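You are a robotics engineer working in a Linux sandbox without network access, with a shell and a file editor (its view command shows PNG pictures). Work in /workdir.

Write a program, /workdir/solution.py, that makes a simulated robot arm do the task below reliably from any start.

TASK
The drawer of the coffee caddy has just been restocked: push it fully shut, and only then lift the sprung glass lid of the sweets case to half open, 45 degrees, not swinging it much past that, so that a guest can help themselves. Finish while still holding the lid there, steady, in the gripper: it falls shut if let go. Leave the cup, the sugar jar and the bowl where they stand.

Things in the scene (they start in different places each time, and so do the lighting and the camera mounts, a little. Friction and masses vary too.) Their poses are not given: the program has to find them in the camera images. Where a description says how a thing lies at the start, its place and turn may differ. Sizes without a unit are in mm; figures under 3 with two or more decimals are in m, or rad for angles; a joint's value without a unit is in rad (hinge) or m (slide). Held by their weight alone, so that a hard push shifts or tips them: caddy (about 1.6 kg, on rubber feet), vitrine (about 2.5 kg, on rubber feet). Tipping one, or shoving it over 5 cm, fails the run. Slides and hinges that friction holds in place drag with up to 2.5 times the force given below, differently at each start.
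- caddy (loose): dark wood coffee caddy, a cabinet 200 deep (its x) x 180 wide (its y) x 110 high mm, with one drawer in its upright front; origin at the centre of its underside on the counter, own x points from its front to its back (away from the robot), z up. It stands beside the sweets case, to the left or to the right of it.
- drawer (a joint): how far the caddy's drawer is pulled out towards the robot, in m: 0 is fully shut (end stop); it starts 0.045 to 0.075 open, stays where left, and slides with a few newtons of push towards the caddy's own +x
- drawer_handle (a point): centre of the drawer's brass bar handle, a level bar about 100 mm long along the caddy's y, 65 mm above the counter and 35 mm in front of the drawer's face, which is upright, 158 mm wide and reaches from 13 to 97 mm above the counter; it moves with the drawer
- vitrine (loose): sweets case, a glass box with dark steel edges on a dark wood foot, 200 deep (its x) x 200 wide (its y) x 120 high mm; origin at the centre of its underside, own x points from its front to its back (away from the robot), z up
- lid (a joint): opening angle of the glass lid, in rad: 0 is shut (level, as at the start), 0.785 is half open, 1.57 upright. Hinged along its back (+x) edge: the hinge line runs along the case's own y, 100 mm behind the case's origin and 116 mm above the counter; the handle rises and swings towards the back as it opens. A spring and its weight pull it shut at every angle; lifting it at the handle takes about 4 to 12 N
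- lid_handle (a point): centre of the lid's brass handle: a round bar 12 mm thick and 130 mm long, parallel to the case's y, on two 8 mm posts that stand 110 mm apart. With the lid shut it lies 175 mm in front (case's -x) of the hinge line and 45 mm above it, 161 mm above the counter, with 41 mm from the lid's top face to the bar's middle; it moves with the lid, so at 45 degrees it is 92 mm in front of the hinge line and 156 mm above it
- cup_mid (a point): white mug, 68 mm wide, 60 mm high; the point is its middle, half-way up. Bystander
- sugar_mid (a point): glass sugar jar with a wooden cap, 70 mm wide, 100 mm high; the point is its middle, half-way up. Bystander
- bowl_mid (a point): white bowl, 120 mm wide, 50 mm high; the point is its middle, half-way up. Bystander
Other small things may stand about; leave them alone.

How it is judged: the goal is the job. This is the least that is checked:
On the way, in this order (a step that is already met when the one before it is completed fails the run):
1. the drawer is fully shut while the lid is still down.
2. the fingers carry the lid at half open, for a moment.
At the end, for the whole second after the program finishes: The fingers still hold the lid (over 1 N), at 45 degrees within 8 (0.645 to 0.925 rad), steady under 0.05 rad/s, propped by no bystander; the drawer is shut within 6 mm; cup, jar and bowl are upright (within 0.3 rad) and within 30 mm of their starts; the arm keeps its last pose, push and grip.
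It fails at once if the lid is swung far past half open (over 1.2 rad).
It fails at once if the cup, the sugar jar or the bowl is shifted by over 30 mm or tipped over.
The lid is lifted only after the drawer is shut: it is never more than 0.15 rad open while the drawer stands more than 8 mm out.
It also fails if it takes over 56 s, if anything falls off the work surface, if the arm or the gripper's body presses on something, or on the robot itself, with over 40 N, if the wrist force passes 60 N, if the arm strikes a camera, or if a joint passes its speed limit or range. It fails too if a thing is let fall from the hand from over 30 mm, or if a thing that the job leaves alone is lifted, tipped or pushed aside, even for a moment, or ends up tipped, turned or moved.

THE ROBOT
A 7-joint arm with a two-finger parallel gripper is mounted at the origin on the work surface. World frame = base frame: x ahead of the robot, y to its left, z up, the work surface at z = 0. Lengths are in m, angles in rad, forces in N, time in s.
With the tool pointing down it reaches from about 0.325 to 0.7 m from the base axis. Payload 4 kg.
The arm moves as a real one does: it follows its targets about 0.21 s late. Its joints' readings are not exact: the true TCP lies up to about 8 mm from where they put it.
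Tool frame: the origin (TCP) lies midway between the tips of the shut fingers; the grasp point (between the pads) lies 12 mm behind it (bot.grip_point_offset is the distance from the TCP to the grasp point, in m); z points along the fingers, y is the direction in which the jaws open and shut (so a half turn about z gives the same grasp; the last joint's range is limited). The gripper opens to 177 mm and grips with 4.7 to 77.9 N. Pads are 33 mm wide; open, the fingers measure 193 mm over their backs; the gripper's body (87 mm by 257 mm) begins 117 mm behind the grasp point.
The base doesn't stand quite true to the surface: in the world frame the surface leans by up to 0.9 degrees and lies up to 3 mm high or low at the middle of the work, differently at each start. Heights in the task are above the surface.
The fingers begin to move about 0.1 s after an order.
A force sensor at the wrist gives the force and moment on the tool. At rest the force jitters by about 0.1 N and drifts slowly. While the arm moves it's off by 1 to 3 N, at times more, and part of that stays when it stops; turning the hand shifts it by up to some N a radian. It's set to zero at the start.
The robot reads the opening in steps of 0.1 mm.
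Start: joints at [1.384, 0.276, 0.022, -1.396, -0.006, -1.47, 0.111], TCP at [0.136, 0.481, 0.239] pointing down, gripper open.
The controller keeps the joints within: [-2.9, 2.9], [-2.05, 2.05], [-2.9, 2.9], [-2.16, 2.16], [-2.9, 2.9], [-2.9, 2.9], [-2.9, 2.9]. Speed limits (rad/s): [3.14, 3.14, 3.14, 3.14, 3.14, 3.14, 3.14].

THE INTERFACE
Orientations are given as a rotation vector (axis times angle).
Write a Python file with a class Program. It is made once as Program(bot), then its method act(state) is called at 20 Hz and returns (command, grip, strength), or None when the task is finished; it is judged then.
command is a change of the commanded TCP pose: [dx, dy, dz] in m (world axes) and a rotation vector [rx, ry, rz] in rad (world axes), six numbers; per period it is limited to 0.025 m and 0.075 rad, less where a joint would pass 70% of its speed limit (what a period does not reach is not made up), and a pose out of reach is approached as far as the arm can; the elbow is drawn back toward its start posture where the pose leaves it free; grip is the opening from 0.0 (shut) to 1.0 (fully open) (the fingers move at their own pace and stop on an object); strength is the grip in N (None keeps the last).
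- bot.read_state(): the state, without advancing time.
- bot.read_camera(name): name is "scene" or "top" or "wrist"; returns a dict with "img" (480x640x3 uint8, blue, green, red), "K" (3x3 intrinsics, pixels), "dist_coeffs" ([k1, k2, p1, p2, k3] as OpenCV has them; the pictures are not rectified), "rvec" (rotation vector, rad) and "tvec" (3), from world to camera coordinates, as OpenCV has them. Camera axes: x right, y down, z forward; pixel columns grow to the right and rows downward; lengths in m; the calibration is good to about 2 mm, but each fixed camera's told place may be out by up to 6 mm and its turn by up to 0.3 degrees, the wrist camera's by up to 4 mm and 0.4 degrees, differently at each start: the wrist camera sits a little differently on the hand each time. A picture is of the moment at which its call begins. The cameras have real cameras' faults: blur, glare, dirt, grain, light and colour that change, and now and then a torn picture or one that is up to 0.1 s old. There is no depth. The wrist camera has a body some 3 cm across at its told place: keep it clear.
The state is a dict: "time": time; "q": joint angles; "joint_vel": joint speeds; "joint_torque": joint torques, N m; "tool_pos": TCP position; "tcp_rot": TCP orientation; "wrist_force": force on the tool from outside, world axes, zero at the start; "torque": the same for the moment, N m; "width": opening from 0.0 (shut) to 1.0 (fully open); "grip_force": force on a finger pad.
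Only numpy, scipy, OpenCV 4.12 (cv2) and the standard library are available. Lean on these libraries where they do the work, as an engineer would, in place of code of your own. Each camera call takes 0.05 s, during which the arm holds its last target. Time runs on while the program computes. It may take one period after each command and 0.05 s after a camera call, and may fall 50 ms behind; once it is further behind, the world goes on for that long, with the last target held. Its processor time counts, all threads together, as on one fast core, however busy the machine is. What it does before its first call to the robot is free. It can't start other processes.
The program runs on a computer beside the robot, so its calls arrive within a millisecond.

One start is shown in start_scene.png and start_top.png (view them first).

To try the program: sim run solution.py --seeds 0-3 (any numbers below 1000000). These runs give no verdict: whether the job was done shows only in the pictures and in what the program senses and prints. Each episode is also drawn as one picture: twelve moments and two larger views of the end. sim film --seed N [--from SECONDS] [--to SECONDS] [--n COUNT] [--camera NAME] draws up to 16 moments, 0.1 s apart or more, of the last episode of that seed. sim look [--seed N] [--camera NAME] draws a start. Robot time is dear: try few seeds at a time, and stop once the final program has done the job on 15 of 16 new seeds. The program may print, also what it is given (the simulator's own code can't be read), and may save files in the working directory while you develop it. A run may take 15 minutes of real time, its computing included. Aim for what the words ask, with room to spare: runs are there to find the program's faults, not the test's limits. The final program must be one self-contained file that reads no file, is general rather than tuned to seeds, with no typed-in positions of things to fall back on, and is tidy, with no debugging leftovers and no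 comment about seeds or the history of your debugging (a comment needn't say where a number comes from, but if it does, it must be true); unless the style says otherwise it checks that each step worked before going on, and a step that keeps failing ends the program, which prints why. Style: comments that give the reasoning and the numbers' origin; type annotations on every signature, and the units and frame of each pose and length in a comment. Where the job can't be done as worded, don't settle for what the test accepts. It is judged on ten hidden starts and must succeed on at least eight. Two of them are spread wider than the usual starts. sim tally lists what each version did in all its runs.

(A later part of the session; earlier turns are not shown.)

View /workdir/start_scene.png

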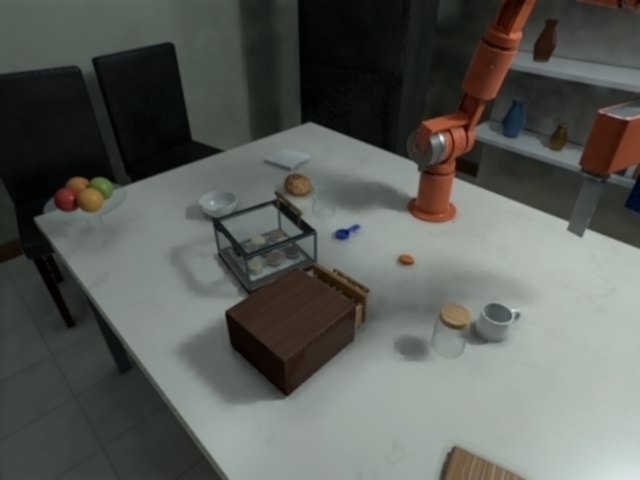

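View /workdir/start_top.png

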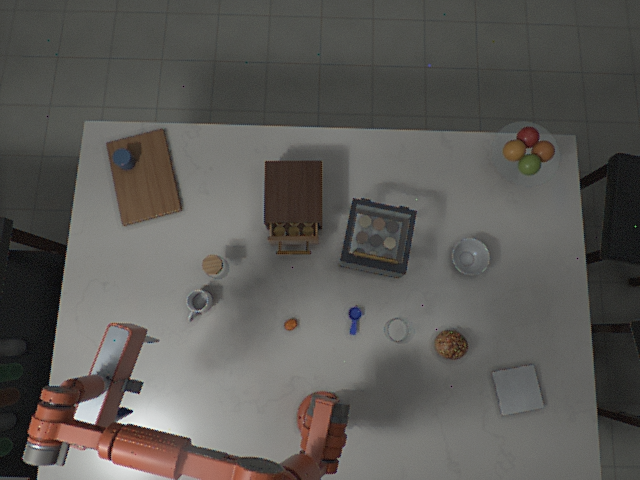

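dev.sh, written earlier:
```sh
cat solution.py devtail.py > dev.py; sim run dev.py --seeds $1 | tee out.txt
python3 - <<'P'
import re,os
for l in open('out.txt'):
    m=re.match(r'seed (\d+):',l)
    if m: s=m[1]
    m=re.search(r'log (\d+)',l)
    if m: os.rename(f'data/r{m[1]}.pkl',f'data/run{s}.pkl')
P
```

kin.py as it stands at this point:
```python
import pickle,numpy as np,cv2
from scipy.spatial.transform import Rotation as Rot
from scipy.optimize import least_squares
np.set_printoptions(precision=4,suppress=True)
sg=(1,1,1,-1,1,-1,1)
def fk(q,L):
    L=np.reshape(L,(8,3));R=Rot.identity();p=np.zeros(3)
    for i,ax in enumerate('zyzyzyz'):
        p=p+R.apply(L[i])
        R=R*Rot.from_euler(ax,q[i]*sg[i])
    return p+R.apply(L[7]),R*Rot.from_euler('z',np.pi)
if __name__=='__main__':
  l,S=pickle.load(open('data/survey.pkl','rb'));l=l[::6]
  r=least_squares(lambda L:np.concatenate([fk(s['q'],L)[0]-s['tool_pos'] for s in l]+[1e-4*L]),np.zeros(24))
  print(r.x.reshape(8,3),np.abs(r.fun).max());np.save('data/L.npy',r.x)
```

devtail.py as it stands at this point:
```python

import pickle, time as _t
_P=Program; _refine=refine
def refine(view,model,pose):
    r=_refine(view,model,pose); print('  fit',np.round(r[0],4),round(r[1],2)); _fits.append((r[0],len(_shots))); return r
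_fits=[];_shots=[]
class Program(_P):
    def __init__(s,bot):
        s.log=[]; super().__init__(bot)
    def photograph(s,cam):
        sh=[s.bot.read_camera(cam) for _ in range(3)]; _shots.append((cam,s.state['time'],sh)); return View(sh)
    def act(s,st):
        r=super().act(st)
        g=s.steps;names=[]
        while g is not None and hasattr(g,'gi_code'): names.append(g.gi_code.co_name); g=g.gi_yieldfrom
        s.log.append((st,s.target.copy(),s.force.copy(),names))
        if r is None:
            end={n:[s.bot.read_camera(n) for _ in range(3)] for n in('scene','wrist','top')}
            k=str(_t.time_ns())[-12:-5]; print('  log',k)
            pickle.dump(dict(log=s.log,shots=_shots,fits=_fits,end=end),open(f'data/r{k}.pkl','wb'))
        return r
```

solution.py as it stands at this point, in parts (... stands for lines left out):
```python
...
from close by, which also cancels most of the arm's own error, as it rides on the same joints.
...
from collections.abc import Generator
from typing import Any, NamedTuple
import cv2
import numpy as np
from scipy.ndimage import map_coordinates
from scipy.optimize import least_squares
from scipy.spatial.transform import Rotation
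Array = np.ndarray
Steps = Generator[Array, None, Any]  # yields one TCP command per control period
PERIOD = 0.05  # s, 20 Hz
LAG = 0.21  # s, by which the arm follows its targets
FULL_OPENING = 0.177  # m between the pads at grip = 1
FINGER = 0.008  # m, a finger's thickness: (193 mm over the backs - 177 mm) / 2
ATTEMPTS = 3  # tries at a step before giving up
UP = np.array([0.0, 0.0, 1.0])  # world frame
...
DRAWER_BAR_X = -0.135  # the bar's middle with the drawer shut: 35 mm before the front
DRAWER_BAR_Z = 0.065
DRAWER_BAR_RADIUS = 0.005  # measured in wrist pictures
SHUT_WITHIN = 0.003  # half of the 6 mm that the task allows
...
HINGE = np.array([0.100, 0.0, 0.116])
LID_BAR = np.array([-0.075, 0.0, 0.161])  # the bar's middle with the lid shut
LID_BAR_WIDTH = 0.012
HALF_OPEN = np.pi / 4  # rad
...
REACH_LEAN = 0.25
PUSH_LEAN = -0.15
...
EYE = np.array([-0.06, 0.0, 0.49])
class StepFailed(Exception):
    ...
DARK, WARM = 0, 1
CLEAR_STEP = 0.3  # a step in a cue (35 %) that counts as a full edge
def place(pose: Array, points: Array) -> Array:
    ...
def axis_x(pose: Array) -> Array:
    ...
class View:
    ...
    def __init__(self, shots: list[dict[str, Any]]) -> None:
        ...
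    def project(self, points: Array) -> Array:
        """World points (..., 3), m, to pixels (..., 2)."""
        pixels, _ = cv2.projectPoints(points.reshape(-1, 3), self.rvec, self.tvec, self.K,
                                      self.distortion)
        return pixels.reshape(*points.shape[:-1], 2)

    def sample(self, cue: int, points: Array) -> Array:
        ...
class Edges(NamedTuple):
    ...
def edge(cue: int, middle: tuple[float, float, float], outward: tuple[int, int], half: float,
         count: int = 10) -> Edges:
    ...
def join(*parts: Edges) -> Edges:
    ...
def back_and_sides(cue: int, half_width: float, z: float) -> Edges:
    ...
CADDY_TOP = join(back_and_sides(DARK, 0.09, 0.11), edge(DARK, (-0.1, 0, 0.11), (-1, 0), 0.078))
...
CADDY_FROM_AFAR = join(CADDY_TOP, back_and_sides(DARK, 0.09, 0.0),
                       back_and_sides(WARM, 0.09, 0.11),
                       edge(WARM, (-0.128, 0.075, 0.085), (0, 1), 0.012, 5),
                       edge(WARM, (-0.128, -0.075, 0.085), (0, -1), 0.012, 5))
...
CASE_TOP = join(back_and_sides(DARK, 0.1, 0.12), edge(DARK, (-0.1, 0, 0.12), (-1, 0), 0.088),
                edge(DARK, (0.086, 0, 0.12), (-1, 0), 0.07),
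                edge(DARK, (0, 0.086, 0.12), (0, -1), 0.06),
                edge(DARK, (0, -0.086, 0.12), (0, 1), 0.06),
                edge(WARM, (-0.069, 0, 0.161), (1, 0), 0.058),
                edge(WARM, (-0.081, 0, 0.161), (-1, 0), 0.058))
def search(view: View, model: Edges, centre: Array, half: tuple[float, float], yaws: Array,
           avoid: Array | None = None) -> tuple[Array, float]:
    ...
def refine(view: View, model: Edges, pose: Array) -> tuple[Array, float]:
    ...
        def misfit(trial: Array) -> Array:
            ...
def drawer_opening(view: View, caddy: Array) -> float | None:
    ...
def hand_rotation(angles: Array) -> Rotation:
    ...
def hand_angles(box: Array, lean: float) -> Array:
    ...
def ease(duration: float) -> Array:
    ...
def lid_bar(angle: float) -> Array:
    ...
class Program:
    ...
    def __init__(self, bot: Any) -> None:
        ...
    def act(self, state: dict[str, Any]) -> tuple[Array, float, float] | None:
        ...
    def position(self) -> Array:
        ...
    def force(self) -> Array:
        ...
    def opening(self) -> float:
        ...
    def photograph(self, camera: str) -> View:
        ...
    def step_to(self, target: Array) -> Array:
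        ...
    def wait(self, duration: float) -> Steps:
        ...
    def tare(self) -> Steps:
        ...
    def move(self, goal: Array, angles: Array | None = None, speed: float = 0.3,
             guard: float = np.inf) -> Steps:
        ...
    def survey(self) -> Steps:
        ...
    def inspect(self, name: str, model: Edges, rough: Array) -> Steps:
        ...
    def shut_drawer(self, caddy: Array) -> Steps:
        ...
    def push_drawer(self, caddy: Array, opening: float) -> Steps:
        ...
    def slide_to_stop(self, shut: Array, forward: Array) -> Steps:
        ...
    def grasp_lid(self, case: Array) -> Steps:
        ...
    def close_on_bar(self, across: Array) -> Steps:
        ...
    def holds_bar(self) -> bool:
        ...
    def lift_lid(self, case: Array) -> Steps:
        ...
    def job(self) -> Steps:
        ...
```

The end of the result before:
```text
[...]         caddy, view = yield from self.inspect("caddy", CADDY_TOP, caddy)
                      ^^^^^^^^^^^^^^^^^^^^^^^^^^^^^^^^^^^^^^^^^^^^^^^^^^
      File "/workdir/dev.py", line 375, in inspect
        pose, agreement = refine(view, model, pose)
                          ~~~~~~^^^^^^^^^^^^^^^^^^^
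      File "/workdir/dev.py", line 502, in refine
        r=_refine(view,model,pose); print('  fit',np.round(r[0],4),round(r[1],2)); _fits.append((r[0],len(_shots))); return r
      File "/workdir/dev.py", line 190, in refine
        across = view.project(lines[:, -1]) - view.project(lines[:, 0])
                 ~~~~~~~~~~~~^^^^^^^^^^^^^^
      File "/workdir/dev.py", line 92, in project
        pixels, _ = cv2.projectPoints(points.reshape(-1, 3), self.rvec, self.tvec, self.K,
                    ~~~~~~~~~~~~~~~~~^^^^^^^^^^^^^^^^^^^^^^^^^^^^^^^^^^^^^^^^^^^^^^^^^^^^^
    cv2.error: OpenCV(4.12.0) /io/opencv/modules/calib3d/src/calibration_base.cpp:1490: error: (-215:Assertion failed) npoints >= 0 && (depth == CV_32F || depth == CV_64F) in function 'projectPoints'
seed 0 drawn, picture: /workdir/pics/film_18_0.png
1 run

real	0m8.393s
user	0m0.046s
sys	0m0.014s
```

```bash
cd /workdir; python3 - <<'E'
s=open('solution.py').read()
s=s.replace("""cv2.projectPoints(points.reshape(-1, 3), self.rvec, self.tvec, self.K,
                                      self.distortion)""","""cv2.projectPoints(np.ascontiguousarray(points.reshape(-1, 3)), self.rvec,
                                      self.tvec, self.K, self.distortion)""")
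open('solution.py','w').write(s)
E
python3 - <<'E'
from solution import *
import pickle
l,S=pickle.load(open('data/survey.pkl','rb'))
for i,m,p in[(1,CADDY_TOP,[.638,.06,0,-.157]),(6,CADDY_TOP,[.638,.06,0,-.157]),(3,CASE_TOP,[.61,-.244,0,-.157]),(4,CASE_TOP,[.61,-.244,0,-.157]),(5,CASE_TOP,[.61,-.244,0,-.157])]:
    v=View([S[i]['wrist']]);p=np.array(p)
    q,sc=search(v,m,p[:2],(.04,.04),p[3]+np.radians(np.arange(-12,13,2)));r=refine(v,m,q);print(q,sc,r,drawer_opening(v,r[0]) if m is CADDY_TOP else '')
E
cat > plot.py <<'E'
import sys,pickle,numpy as np,cv2
from solution import *
np.set_printoptions(precision=1,suppress=True,linewidth=200)
d=pickle.load(open(f'data/run{sys.argv[1]}.pkl','rb'));keys=sys.argv[2].split(',');k=int(sys.argv[3]) if len(sys.argv)>3 else 2
for i,(st,t,f,n) in enumerate(d['log']):
    if any(x in n for x in keys) and i%k==0:
        print(f"{st['time']:.2f}",n[-2:],np.array(st['tool_pos'])*1e3,(t-st['tool_pos'])*1e3,f,f"w={st['width']*177:.1f} g={st['grip_force']:.1f}")
E
bash dev.sh 0
```

```text
[ 0.634       0.064       0.         -0.12209341] 0.7658535480499268 (array([ 0.63159193,  0.06394153, -0.00507494, -0.14419763]), 0.8) 0.0767500000000001
[ 0.63        0.064       0.         -0.12209341] 0.95 (array([ 0.63286389,  0.06334154, -0.00493226, -0.14574891]), 0.925) 0.0752500000000001
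[ 0.606 -0.236  0.    -0.157] 0.9803521050347223 (array([ 0.60489854, -0.23711525, -0.00728293, -0.16120379]), 0.8666666666666667) 
[ 0.606      -0.236       0.         -0.19190659] 0.9185679965549045 (array([ 0.60749057, -0.24012455, -0.00703068, -0.16682586]), 0.6777777777777778) 
[ 0.606      -0.24        0.         -0.19190659] 0.9650467766655816 (array([ 0.60449051, -0.24002393, -0.00696551, -0.16082968]), 0.8555555555555555) 
seed 0: ran (29.92 s, 0.37 s of it while the program computed)
  peaks (forces smoothed over 0.04 s; joint_speed as a share of its limit): {'wrist_N': 10.11, 'joint_speed': 0.34}
  printed:
      fit [ 0.6335  0.0638 -0.0045 -0.1481] 0.97
    Drawer seen 75.9 mm out
      fit [ 0.6387  0.0631 -0.0044 -0.1449] 1.0
    Drawer seen 1.8 mm out
      fit [ 0.6074 -0.2375 -0.0067 -0.1608] 0.91
      log 0219014
seed 0 drawn, picture: /workdir/pics/film_19_0.png
1 run
```

View /workdir/pics/film_19_0.png

```bash
cd /workdir; python3 plot.py 0 slide_to_stop,close_on_bar,lift_lid 2
cat > shots.py <<'E'
import sys,pickle,numpy as np,cv2
from solution import *
rows=[]
for s in sys.argv[1:]:
    d=pickle.load(open(f'data/run{s}.pkl','rb'));ims=[]
    for j,(p,n) in enumerate(d['fits']):
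        sh=d['shots'][n-1][2];v=View(sh);im=sh[-1]['img'].copy()
        m=CASE_TOP if np.linalg.norm(p[:2]-d['fits'][0][0][:2])>.1 else CADDY_TOP
        P=m.points
        if m is CADDY_TOP:
            o=drawer_opening(v,p)
            if o is not None: P=np.vstack([P,[[DRAWER_BAR_X-o,y,.065] for y in(-.05,0,.05)]])
        for u in v.project(place(p,P)): cv2.circle(im,tuple(np.round(u).astype(int).tolist()),1,(0,255,0),-1)
        ims.append(im[:380,80:560])
    ims=(ims+[ims[0]*0]*3)[:3]+[d['end']['wrist'][0]['img'][:380,80:560]]
    rows.append(np.hstack(ims))
cv2.imwrite('m.png',np.vstack(rows))
E
python3 shots.py 0
```

View /workdir/m.png

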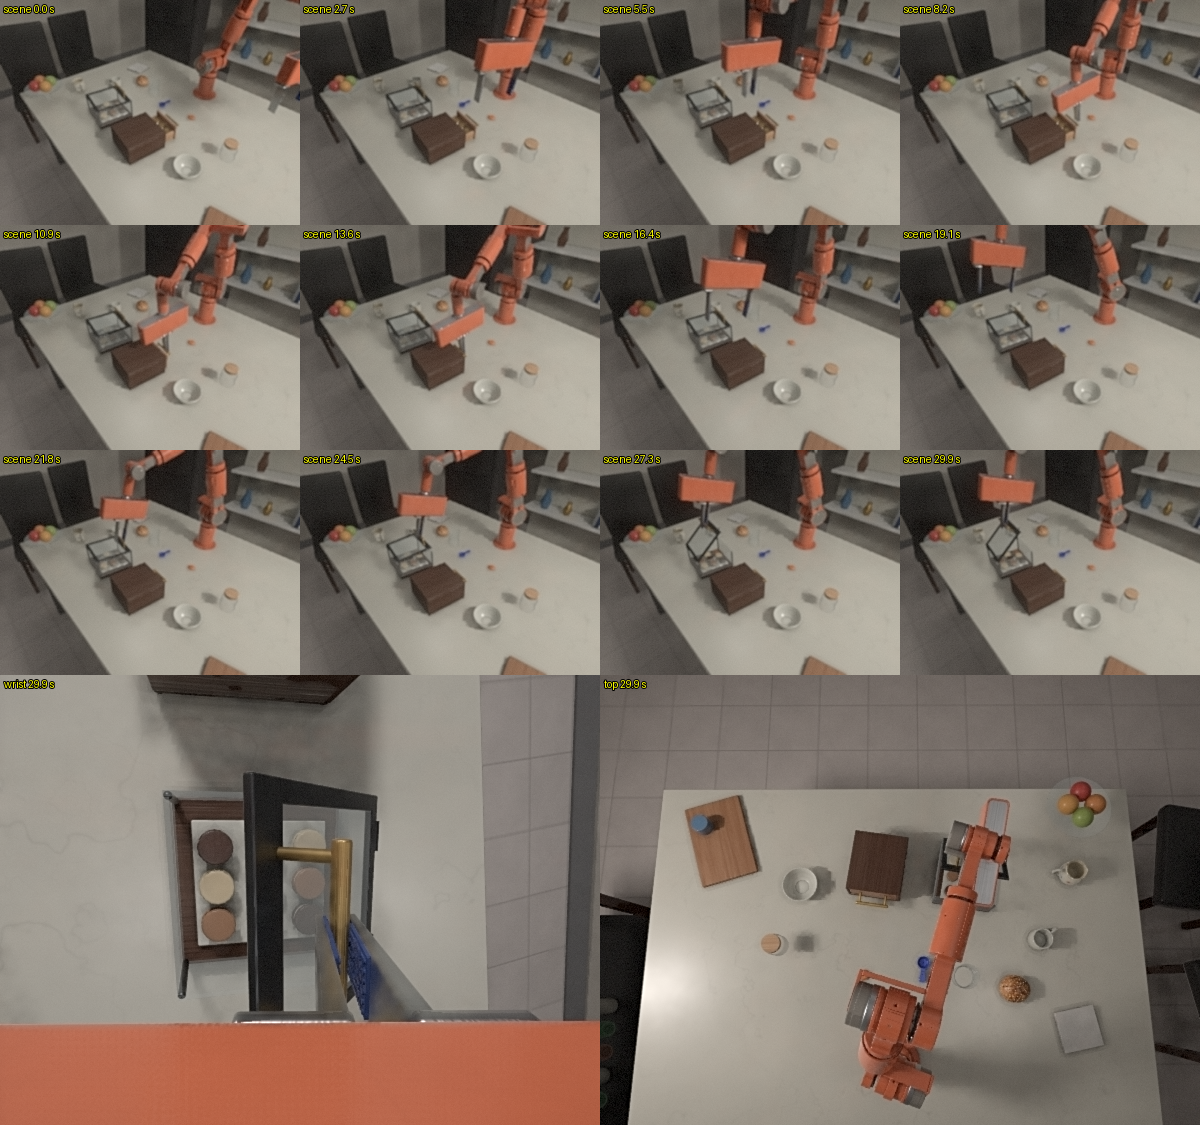

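```text
8.82 ['push_drawer', 'slide_to_stop'] [390.5 100.2  40.4] [ 2.  -0.4  0.3] [-0.1  0.1 -0.1] w=0.5 g=0.0
8.92 ['push_drawer', 'slide_to_stop'] [390.5 100.2  40.3] [ 6.  -1.   0.3] [-0.   0.1  0.3] w=0.5 g=0.0
9.02 ['push_drawer', 'slide_to_stop'] [390.3  99.7  39.5] [10.2 -1.1  1.2] [-1.1 -0.3  0.1] w=0.5 g=0.0
9.12 ['push_drawer', 'slide_to_stop'] [393.8  99.7  39.2] [10.6 -1.7  1.4] [-0.2 -0.2  0.2] w=0.5 g=0.0
9.22 ['push_drawer', 'slide_to_stop'] [398.   99.1  39.6] [10.4 -1.7  1.1] [-0.4 -0.5 -0.2] w=0.5 g=0.0
9.32 ['push_drawer', 'slide_to_stop'] [402.1  98.4  39.9] [10.3 -1.6  0.8] [ 0.   0.1 -0. ] w=0.5 g=0.0
9.42 ['push_drawer', 'slide_to_stop'] [406.1  97.8  40. ] [10.2 -1.6  0.6] [-0.2 -0.3  0.2] w=0.5 g=0.0
9.52 ['push_drawer', 'slide_to_stop'] [409.8  97.2  40.2] [10.5 -1.5  0.5] [-1.9  1.  -0. ] w=0.5 g=0.3
9.62 ['push_drawer', 'slide_to_stop'] [411.2  96.7  40.3] [13.  -1.6  0.4] [-2.7  0.7  1.9] w=0.5 g=1.5
9.72 ['push_drawer', 'slide_to_stop'] [416.4  96.   40.2] [11.7 -1.5  0.4] [-2.5  0.5  0. ] w=0.5 g=1.2
9.82 ['push_drawer', 'slide_to_stop'] [420.9  95.3  40.2] [11.2 -1.4  0.5] [-2.   0.7  0.2] w=0.5 g=1.2
9.92 ['push_drawer', 'slide_to_stop'] [425.2  94.7  40.2] [10.8 -1.4  0.5] [-2.4  0.7 -0. ] w=0.5 g=1.1
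10.02 ['push_drawer', 'slide_to_stop'] [429.4  94.1  40.2] [10.6 -1.4  0.5] [-2.9  0.9 -1. ] w=0.5 g=1.1
10.12 ['push_drawer', 'slide_to_stop'] [433.5  93.5  40.2] [10.5 -1.4  0.5] [-1.7  0.7 -1.2] w=0.5 g=1.1
10.22 ['push_drawer', 'slide_to_stop'] [437.6  92.9  40.2] [10.4 -1.4  0.5] [-2.8  0.6 -1.4] w=0.5 g=1.0
10.32 ['push_drawer', 'slide_to_stop'] [441.6  92.4  40.1] [10.3 -1.4  0.5] [-2.4  0.2 -1.5] w=0.5 g=1.0
10.42 ['push_drawer', 'slide_to_stop'] [445.6  91.8  40.2] [10.3 -1.5  0.5] [-2.4  0.8 -1.4] w=0.5 g=1.0
10.52 ['push_drawer', 'slide_to_stop'] [449.6  91.2  40.2] [ 9.8 -1.4  0.5] [-2.4  0.5 -1.8] w=0.5 g=1.0
10.62 ['push_drawer', 'slide_to_stop'] [453.6  90.6  40.3] [ 8.8 -1.3  0.4] [-2.1  0.3 -1.6] w=0.5 g=1.0
10.72 ['push_drawer', 'slide_to_stop'] [457.3  90.1  40.3] [ 7.5 -1.1  0.4] [-2.2  0.4 -0.8] w=0.5 g=1.0
10.82 ['push_drawer', 'slide_to_stop'] [460.5  89.6  40.3] [ 6.4 -0.9  0.4] [-2.4  0.2 -1.5] w=0.5 g=1.0
10.92 ['push_drawer', 'slide_to_stop'] [463.2  89.2  40.3] [ 5.3 -0.8  0.4] [-1.9  0.6 -1.7] w=0.5 g=1.0
11.02 ['push_drawer', 'slide_to_stop'] [465.5  88.9  40.3] [ 4.5 -0.7  0.4] [-2.   0.5 -1.8] w=0.5 g=0.9
11.12 ['push_drawer', 'slide_to_stop'] [467.3  88.6  40.3] [ 3.7 -0.6  0.4] [-2.7  0.3 -1.9] w=0.5 g=1.0
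11.22 ['push_drawer', 'slide_to_stop'] [469.   88.4  40.3] [ 3.1 -0.5  0.3] [-2.7  1.  -2.3] w=0.5 g=0.9
11.32 ['push_drawer', 'slide_to_stop'] [470.3  88.2  40.3] [ 2.6 -0.4  0.4] [-2.6  0.5 -1.8] w=0.5 g=0.9
11.42 ['push_drawer', 'slide_to_stop'] [471.3  88.1  40.3] [ 2.3 -0.4  0.4] [-2.3  0.5 -2. ] w=0.5 g=0.9
11.52 ['push_drawer', 'slide_to_stop'] [472.3  87.9  40.3] [ 2.2 -0.4  0.3] [-2.3  0.8 -1.8] w=0.5 g=0.9
11.62 ['push_drawer', 'slide_to_stop'] [473.1  87.8  40.3] [ 2.1 -0.3  0.4] [-2.4  0.9 -1.5] w=0.5 g=0.9
11.72 ['push_drawer', 'slide_to_stop'] [473.9  87.7  40.3] [ 2.1 -0.3  0.4] [-2.   0.8 -1.5] w=0.5 g=0.9
11.82 ['push_drawer', 'slide_to_stop'] [474.7  87.6  40.3] [ 2.1 -0.3  0.4] [-2.1  0.9 -1.7] w=0.5 g=0.9
11.92 ['push_drawer', 'slide_to_stop'] [475.5  87.4  40.3] [ 2.1 -0.3  0.4] [-1.5  1.  -1.5] w=0.5 g=0.9
12.02 ['push_drawer', 'slide_to_stop'] [476.3  87.3  40.3] [ 2.1 -0.3  0.4] [-2.   0.7 -1.9] w=0.5 g=0.9
12.12 ['push_drawer', 'slide_to_stop'] [477.1  87.2  40.3] [ 2.1 -0.3  0.4] [-1.9  1.1 -1.5] w=0.5 g=0.9
12.22 ['push_drawer', 'slide_to_stop'] [477.9  87.1  40.3] [ 2.1 -0.3  0.4] [-2.2  1.2 -1.6] w=0.5 g=0.9
12.32 ['push_drawer', 'slide_to_stop'] [478.7  87.   40.3] [ 2.1 -0.3  0.4] [-2.2  1.5 -1.7] w=0.5 g=0.9
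12.42 ['push_drawer', 'slide_to_stop'] [479.5  86.8  40.3] [ 2.1 -0.3  0.3] [-2.6  1.5 -1.6] w=0.5 g=0.9
12.52 ['push_drawer', 'slide_to_stop'] [480.3  86.7  40.3] [ 2.1 -0.3  0.4] [-1.9  1.6 -1.6] w=0.5 g=0.9
12.62 ['push_drawer', 'slide_to_stop'] [481.1  86.6  40.3] [ 2.1 -0.3  0.4] [-2.   1.5 -1.3] w=0.5 g=0.9
12.72 ['push_drawer', 'slide_to_stop'] [481.9  86.5  40.3] [ 2.1 -0.3  0.4] [-2.1  1.4 -1.6] w=0.5 g=0.9
12.82 ['push_drawer', 'slide_to_stop'] [482.1  86.5  40.3] [ 2.7 -0.4  0.4] [-3.4  1.8 -0.5] w=0.5 g=1.8
12.92 ['push_drawer', 'slide_to_stop'] [482.1  86.5  40.3] [ 3.5 -0.5  0.4] [-5.4  2.   1.1] w=0.5 g=2.9
13.02 ['push_drawer', 'slide_to_stop'] [482.2  86.4  40.3] [ 4.1 -0.6  0.4] [-5.9  1.5  1.7] w=0.5 g=3.3
13.12 ['push_drawer', 'slide_to_stop'] [483.4  85.9  40.3] [ 3.7 -0.2  0.4] [-5.5  1.6  1.2] w=0.5 g=2.8
13.22 ['push_drawer', 'slide_to_stop'] [484.1  85.7  40.3] [ 3.8 -0.1  0.4] [-5.9  1.2  1.4] w=0.5 g=3.0
13.32 ['push_drawer', 'slide_to_stop'] [484.8  85.5  40.3] [ 3.9 -0.   0.4] [-6.   0.8  1.3] w=0.5 g=3.0
13.42 ['push_drawer', 'slide_to_stop'] [485.6  85.3  40.3] [3.9 0.1 0.4] [-6.2  1.3  1.4] w=0.5 g=3.0
22.02 ['close_on_bar', 'wait'] [ 537.2 -225.4  135.2] [-0.  -0.   0.2] [-0.  -0.  -0.1] w=40.0 g=0.0
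22.12 ['close_on_bar', 'wait'] [ 537.2 -225.4  135.2] [-0.  -0.   0.2] [ 0.  -0.1 -0. ] w=40.0 g=0.0
22.22 ['close_on_bar', 'wait'] [ 537.2 -225.4  135.2] [-0.  -0.   0.2] [-0. -0. -0.] w=27.6 g=0.0
22.32 ['close_on_bar', 'wait'] [ 540.6 -225.9  136.1] [-3.4  0.5 -0.7] [ 3.6 -1.5  2.6] w=11.0 g=4.9
22.42 ['close_on_bar', 'wait'] [ 540.5 -225.9  136. ] [-3.3  0.5 -0.6] [ 4.6 -1.7 -1.1] w=11.0 g=5.0
22.52 ['close_on_bar', 'wait'] [ 540.5 -225.9  136. ] [-3.3  0.5 -0.6] [ 5.2 -1.7 -0.9] w=11.0 g=5.0
22.62 ['close_on_bar', 'wait'] [ 540.5 -225.9  136. ] [-3.3  0.5 -0.6] [ 5.3 -1.9 -1. ] w=11.0 g=5.0
22.72 ['close_on_bar', 'wait'] [ 540.5 -225.9  135.9] [-3.3  0.5 -0.6] [ 5.3 -1.9 -1. ] w=11.0 g=5.0
22.82 ['close_on_bar', 'wait'] [ 540.5 -225.9  135.9] [-3.3  0.5 -0.6] [ 5.9 -1.8 -1.6] w=10.6 g=30.0
22.92 ['close_on_bar', 'wait'] [ 540.5 -225.9  136. ] [-3.3  0.5 -0.6] [ 5.8 -2.  -1.3] w=10.6 g=30.0
23.02 ['close_on_bar', 'wait'] [ 540.5 -225.9  136. ] [-3.3  0.5 -0.6] [ 5.8 -2.  -1.2] w=10.6 g=30.0
23.12 ['close_on_bar', 'wait'] [ 540.5 -225.9  136. ] [-3.3  0.5 -0.6] [ 5.8 -2.  -1.4] w=10.6 g=30.0
23.22 ['job', 'lift_lid'] [ 540.5 -225.9  136. ] [-3.3  0.5 -0.3] [ 5.7 -1.9 -1.4] w=10.6 g=30.0
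23.32 ['job', 'lift_lid'] [ 540.5 -225.9  135.9] [-3.1  0.4  0.5] [ 6.  -2.  -0.9] w=10.6 g=30.0
23.42 ['job', 'lift_lid'] [ 540.4 -225.9  135.8] [-2.7  0.4  1.7] [ 6.9 -2.5 -0.9] w=10.6 g=30.0
23.52 ['job', 'lift_lid'] [ 540.4 -225.8  136. ] [-2.3  0.3  3.2] [ 7.9 -2.9 -2.6] w=10.6 g=30.0
23.62 ['job', 'lift_lid'] [ 539.8 -225.5  136.2] [-1.1 -0.1  5. ] [ 6.4 -3.6 -3.8] w=10.6 g=30.0
23.72 ['job', 'lift_lid'] [ 539.1 -225.1  136.6] [ 0.3 -0.6  7.1] [ 5.7 -3.4 -5.5] w=10.6 g=30.0
23.82 ['job', 'lift_lid'] [ 538.6 -224.7  137.4] [ 1.8 -1.2  9.1] [ 5.6 -3.  -6.5] w=10.6 g=30.0
23.92 ['job', 'lift_lid'] [ 539.  -224.8  139. ] [ 2.4 -1.2 10.5] [ 5.6 -3.1 -7.2] w=10.6 g=30.0
24.02 ['job', 'lift_lid'] [ 539.5 -224.9  141. ] [ 3.  -1.3 11.8] [ 5.6 -2.8 -7.9] w=10.6 g=30.0
24.12 ['job', 'lift_lid'] [ 540.1 -225.   143.3] [ 3.8 -1.5 13.1] [ 5.7 -2.7 -7.9] w=10.6 g=30.0
24.22 ['job', 'lift_lid'] [ 540.3 -224.9  145.7] [ 5.1 -1.8 14.5] [ 5.2 -2.6 -8.2] w=10.6 g=30.0
24.32 ['job', 'lift_lid'] [ 541.2 -225.   148.8] [ 6.  -2.  15.5] [ 3.7 -2.7 -7.9] w=10.6 g=30.0
24.42 ['job', 'lift_lid'] [ 542.4 -225.3  152.7] [ 6.6 -2.  15.8] [ 4.1 -2.5 -8.2] w=10.6 g=30.0
24.52 ['job', 'lift_lid'] [ 544.1 -225.6  157.4] [ 7.1 -2.  15.3] [ 4.  -2.9 -8.6] w=10.6 g=30.1
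24.62 ['job', 'lift_lid'] [ 545.9 -225.9  162.2] [ 7.5 -2.1 14.8] [ 3.4 -1.5 -8.4] w=10.6 g=30.3
24.72 ['job', 'lift_lid'] [ 547.9 -226.4  167.1] [ 7.9 -2.1 14.3] [ 0.2 -1.2 -8.2] w=10.6 g=30.6
24.82 ['job', 'lift_lid'] [ 550.3 -226.8  172.4] [ 8.1 -2.  13.5] [-0.3 -0.5 -8.6] w=10.6 g=30.9
24.92 ['job', 'lift_lid'] [ 553.2 -227.3  178. ] [ 8.1 -2.  12.2] [-0.1  0.1 -7.5] w=10.6 g=30.9
25.02 ['job', 'lift_lid'] [ 556.6 -227.9  184.1] [ 7.7 -1.9 10.5] [ 0.6 -1.1 -9.6] w=10.6 g=30.7
25.12 ['job', 'lift_lid'] [ 560.  -228.5  189.7] [ 7.3 -1.8  9.2] [ 0.7 -0.8 -8.8] w=10.6 g=30.8
25.22 ['job', 'lift_lid'] [ 562.4 -228.9  193.4] [ 8.1 -1.9  9.7] [-0.1 -0.4 -8.1] w=10.6 g=30.7
25.32 ['job', 'lift_lid'] [ 564.8 -229.4  197. ] [ 9.1 -2.  10.3] [-2.7  0.9 -7. ] w=10.6 g=30.7
25.42 ['job', 'lift_lid'] [ 567.6 -229.9  200.8] [ 9.6 -2.  10.3] [-4.2  2.1 -5.9] w=10.6 g=30.5
25.52 ['job', 'lift_lid'] [ 570.7 -230.4  204.8] [10.  -2.  10.1] [-5.7  2.  -4.3] w=10.6 g=30.5
25.62 ['job', 'lift_lid'] [ 573.9 -231.   208.8] [10.3 -2.   9.7] [-6.1  2.3 -4.2] w=10.6 g=30.5
25.72 ['job', 'lift_lid'] [ 577.3 -231.6  212.7] [10.4 -2.   9.2] [-7.2  2.9 -3.4] w=10.6 g=30.5
25.82 ['job', 'lift_lid'] [ 580.7 -232.2  216.5] [10.4 -2.   8.7] [-6.9  2.3 -3.6] w=10.6 g=30.4
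25.92 ['job', 'lift_lid'] [ 584.1 -232.8  220.1] [10.4 -1.9  8.1] [-6.7  2.6 -4.7] w=10.6 g=30.5
26.02 ['job', 'lift_lid'] [ 587.6 -233.4  223.4] [10.2 -1.9  7.6] [-6.8  2.4 -3.1] w=10.6 g=30.4
26.12 ['job', 'lift_lid'] [ 591.  -234.   226.6] [10.  -1.8  6.9] [-6.6  2.1 -2.8] w=10.6 g=30.4
26.22 ['job', 'lift_lid'] [ 594.4 -234.5  229.5] [ 9.7 -1.7  6.3] [-7.2  2.7 -3.6] w=10.6 g=30.4
26.32 ['job', 'lift_lid'] [ 597.6 -235.1  232.3] [ 9.3 -1.6  5.6] [-7.1  2.2 -2.9] w=10.6 g=30.3
26.42 ['job', 'lift_lid'] [ 600.8 -235.6  234.8] [ 8.8 -1.5  5. ] [-6.8  2.  -2.8] w=10.6 g=30.4
26.52 ['job', 'lift_lid'] [ 603.7 -236.1  237. ] [ 8.2 -1.4  4.4] [-6.9  2.9 -2.9] w=10.6 g=30.3
26.62 ['job', 'lift_lid'] [ 606.4 -236.6  239. ] [ 7.6 -1.3  3.7] [-7.8  2.6 -2.7] w=10.6 g=30.4
26.72 ['job', 'lift_lid'] [ 608.9 -237.   240.8] [ 6.9 -1.1  3.1] [-7.3  2.4 -2.8] w=10.6 g=30.4
26.82 ['job', 'lift_lid'] [ 611.1 -237.4  242.4] [ 6.1 -1.   2.4] [-7.5  2.2 -2.5] w=10.6 g=30.5
26.92 ['job', 'lift_lid'] [ 613.1 -237.7  243.6] [ 5.2 -0.8  1.8] [-7.1  2.6 -3. ] w=10.6 g=30.3
27.02 ['job', 'lift_lid'] [ 614.7 -238.   244.7] [ 4.3 -0.6  1.1] [-7.   2.3 -2.3] w=10.6 g=30.5
27.12 ['job', 'lift_lid'] [ 616.  -238.2  245.5] [ 3.2 -0.4  0.4] [-6.6  2.6 -2.9] w=10.6 g=30.4
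27.22 ['lift_lid', 'wait'] [ 616.8 -238.4  246. ] [ 2.4 -0.3 -0.1] [-7.   2.7 -2.6] w=10.6 g=30.5
27.32 ['lift_lid', 'wait'] [ 617.2 -238.5  246.3] [ 1.9 -0.2 -0.4] [-6.9  2.7 -2.7] w=10.6 g=30.4
27.42 ['lift_lid', 'wait'] [ 617.4 -238.5  246.4] [ 1.8 -0.2 -0.5] [-7.   2.6 -2.5] w=10.6 g=30.4
27.52 ['lift_lid', 'wait'] [ 617.5 -238.5  246.5] [ 1.7 -0.2 -0.5] [-6.9  2.7 -2.4] w=10.6 g=30.4
27.62 ['lift_lid', 'wait'] [ 617.5 -238.5  246.5] [ 1.7 -0.2 -0.5] [-7.1  2.7 -2.4] w=10.6 g=30.4
27.72 ['lift_lid', 'wait'] [ 617.5 -238.5  246.5] [ 1.7 -0.2 -0.5] [-7.2  2.7 -2.3] w=10.6 g=30.4
27.82 ['lift_lid', 'wait'] [ 617.5 -238.5  246.5] [ 1.6 -0.2 -0.5] [-7.3  2.8 -1.9] w=10.6 g=30.4
27.92 ['lift_lid', 'wait'] [ 617.5 -238.5  246.5] [ 1.6 -0.2 -0.5] [-7.5  2.8 -1.7] w=10.6 g=30.4
28.02 ['lift_lid', 'wait'] [ 617.6 -238.5  246.5] [ 1.6 -0.2 -0.6] [-7.7  3.  -1.5] w=10.6 g=30.3
28.12 ['lift_lid', 'wait'] [ 617.6 -238.5  246.5] [ 1.6 -0.2 -0.6] [-7.9  3.  -1.2] w=10.6 g=30.3
```

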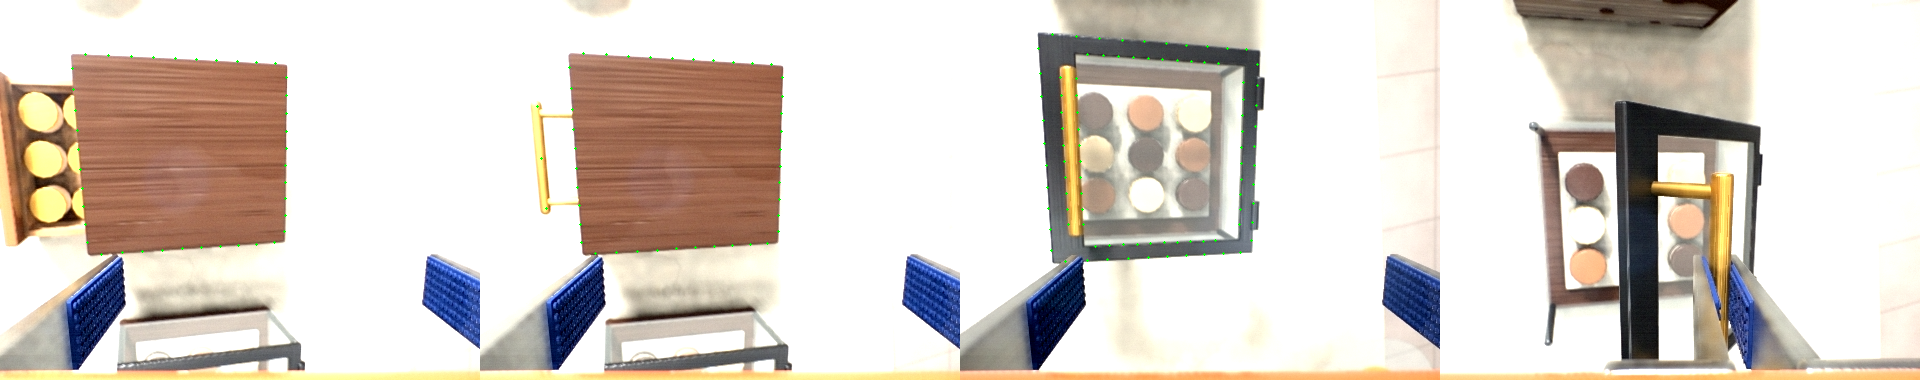

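```bash
cd /workdir; sed -i "s/s.log=\[\]; super().__init__(bot)/s.log=[]; s.first=[bot.read_camera('scene') for _ in range(3)]; super().__init__(bot)/; s/fits=_fits,/fits=_fits,first=s.first,/" devtail.py
cat > ev.py <<'E'
import sys,pickle,numpy as np,cv2
from solution import *
from scipy.optimize import minimize
def seg(a,b,n=14): return np.linspace(a,b,n)
def lidpts(th):
    P=np.vstack([seg((-.09,y,.118),(.09,y,.118)) for y in(-.093,.093)]+[seg((-.086,-.09,.118),(-.086,.09,.118))])
    return HINGE+Rotation.from_euler('y',th).apply(P-HINGE)
def barpts(th): return seg(lid_bar(th)+[0,-.06,0],lid_bar(th)+[0,.06,0])
BASE=np.vstack([seg((x,y,.03),(x,y,.105),10) for x in(-.097,.097) for y in(-.097,.097)]+[seg((.095,-.09,.116),(.095,.09,.116))])
def maps(v):
    v.cues=tuple(cv2.GaussianBlur(c,(0,0),.9)-cv2.GaussianBlur(c,(0,0),5) for c in v.cues);return v
def sc(v,p,th): return v.sample(0,place(p,np.vstack([BASE,lidpts(th)]))).sum()+v.sample(1,place(p,barpts(th))).sum()
def best(f,starts): return min((minimize(lambda x:-f(x),s,method='Nelder-Mead',options=dict(initial_simplex=s+np.vstack([0*s,2*np.eye(len(s))]),xatol=.05,fatol=.01)) for s in sorted(starts,key=lambda s:-f(s))[:5]),key=lambda r:r.fun).x
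ims=[]
for s in sys.argv[1:]:
    d=pickle.load(open(f'data/run{s}.pkl','rb'))
    first=d.get('first') or pickle.load(open(f'data/s{s}.pkl','rb'))['scene']
    v0,v1=maps(View(first)),maps(View(d['end']['scene']));p=d['fits'][-1][0].copy()
    pf=[f[0] for f in d['fits'] if np.linalg.norm(f[0][:2]-d['fits'][0][0][:2])>.1];p=pf[0].copy();p[2]=0
    x=best(lambda x:sc(v0,p+x*[1e-3,1e-3,1e-3,.01],0),[np.array([a,b,0,0.]) for a in range(-15,16,5) for b in range(-15,16,5)]);p0=p+x*[1e-3,1e-3,1e-3,.01]
    g=lambda x:p0+[x[0]*1e-3,x[1]*1e-3,0,x[2]*.01]
    x=best(lambda x:sc(v1,g(x),np.radians(x[3])),[np.array([a,b,0,t]) for a in range(-10,21,5) for b in(-5,0,5) for t in np.arange(30,60,3.)])
    cf=[f[0] for f in d['fits'] if np.linalg.norm(f[0][:2]-d['fits'][0][0][:2])<.1]
    L=d['log'];q=np.array([l[0]['q'] for l in L])
    print(s,f'lid {x[3]:.1f} deg; case moved {x[0]:.1f},{x[1]:.1f} mm {x[2]*.57:.1f} deg; caddy moved {np.linalg.norm(cf[-1][:2]-cf[0][:2])*1e3:.1f} mm; end F',L[-1][2].round(1),'|q|max',np.abs(q).max(0).round(2),'q4 min',np.abs(q[:,3]).min().round(2))
    im=cv2.resize(np.median([k['img'] for k in d['end']['scene']],0).astype('u1'),None,fx=2.5,fy=2.5,interpolation=cv2.INTER_CUBIC);th=np.radians(x[3])
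    U=(v1.project(place(g(x),np.vstack([BASE,lidpts(th),barpts(th)])))+.5)*2.5-.5
    for u in U[::2]: cv2.circle(im,tuple(np.round(u).astype(int).tolist()),1,(0,255,0),-1)
    c=U.mean(0).astype(int);im=im[c[1]-220:c[1]+220,c[0]-240:c[0]+240].copy();cv2.putText(im,s,(5,20),0,.7,(0,0,255),2);ims.append(im)
while len(ims)%4: ims.append(ims[0]*0)
cv2.imwrite('e.png',np.vstack([np.hstack(ims[i:i+4]) for i in range(0,len(ims),4)]))
E
python3 ev.py 0
```

View /workdir/e.png

```text
0 lid 44.5 deg; case moved -1.9,1.6 mm 0.3 deg; caddy moved 5.2 mm; end F [-7.8  3.1 -1.1] |q|max [1.39 0.53 0.28 1.85 0.09 1.51 1.84] q4 min 0.97
```

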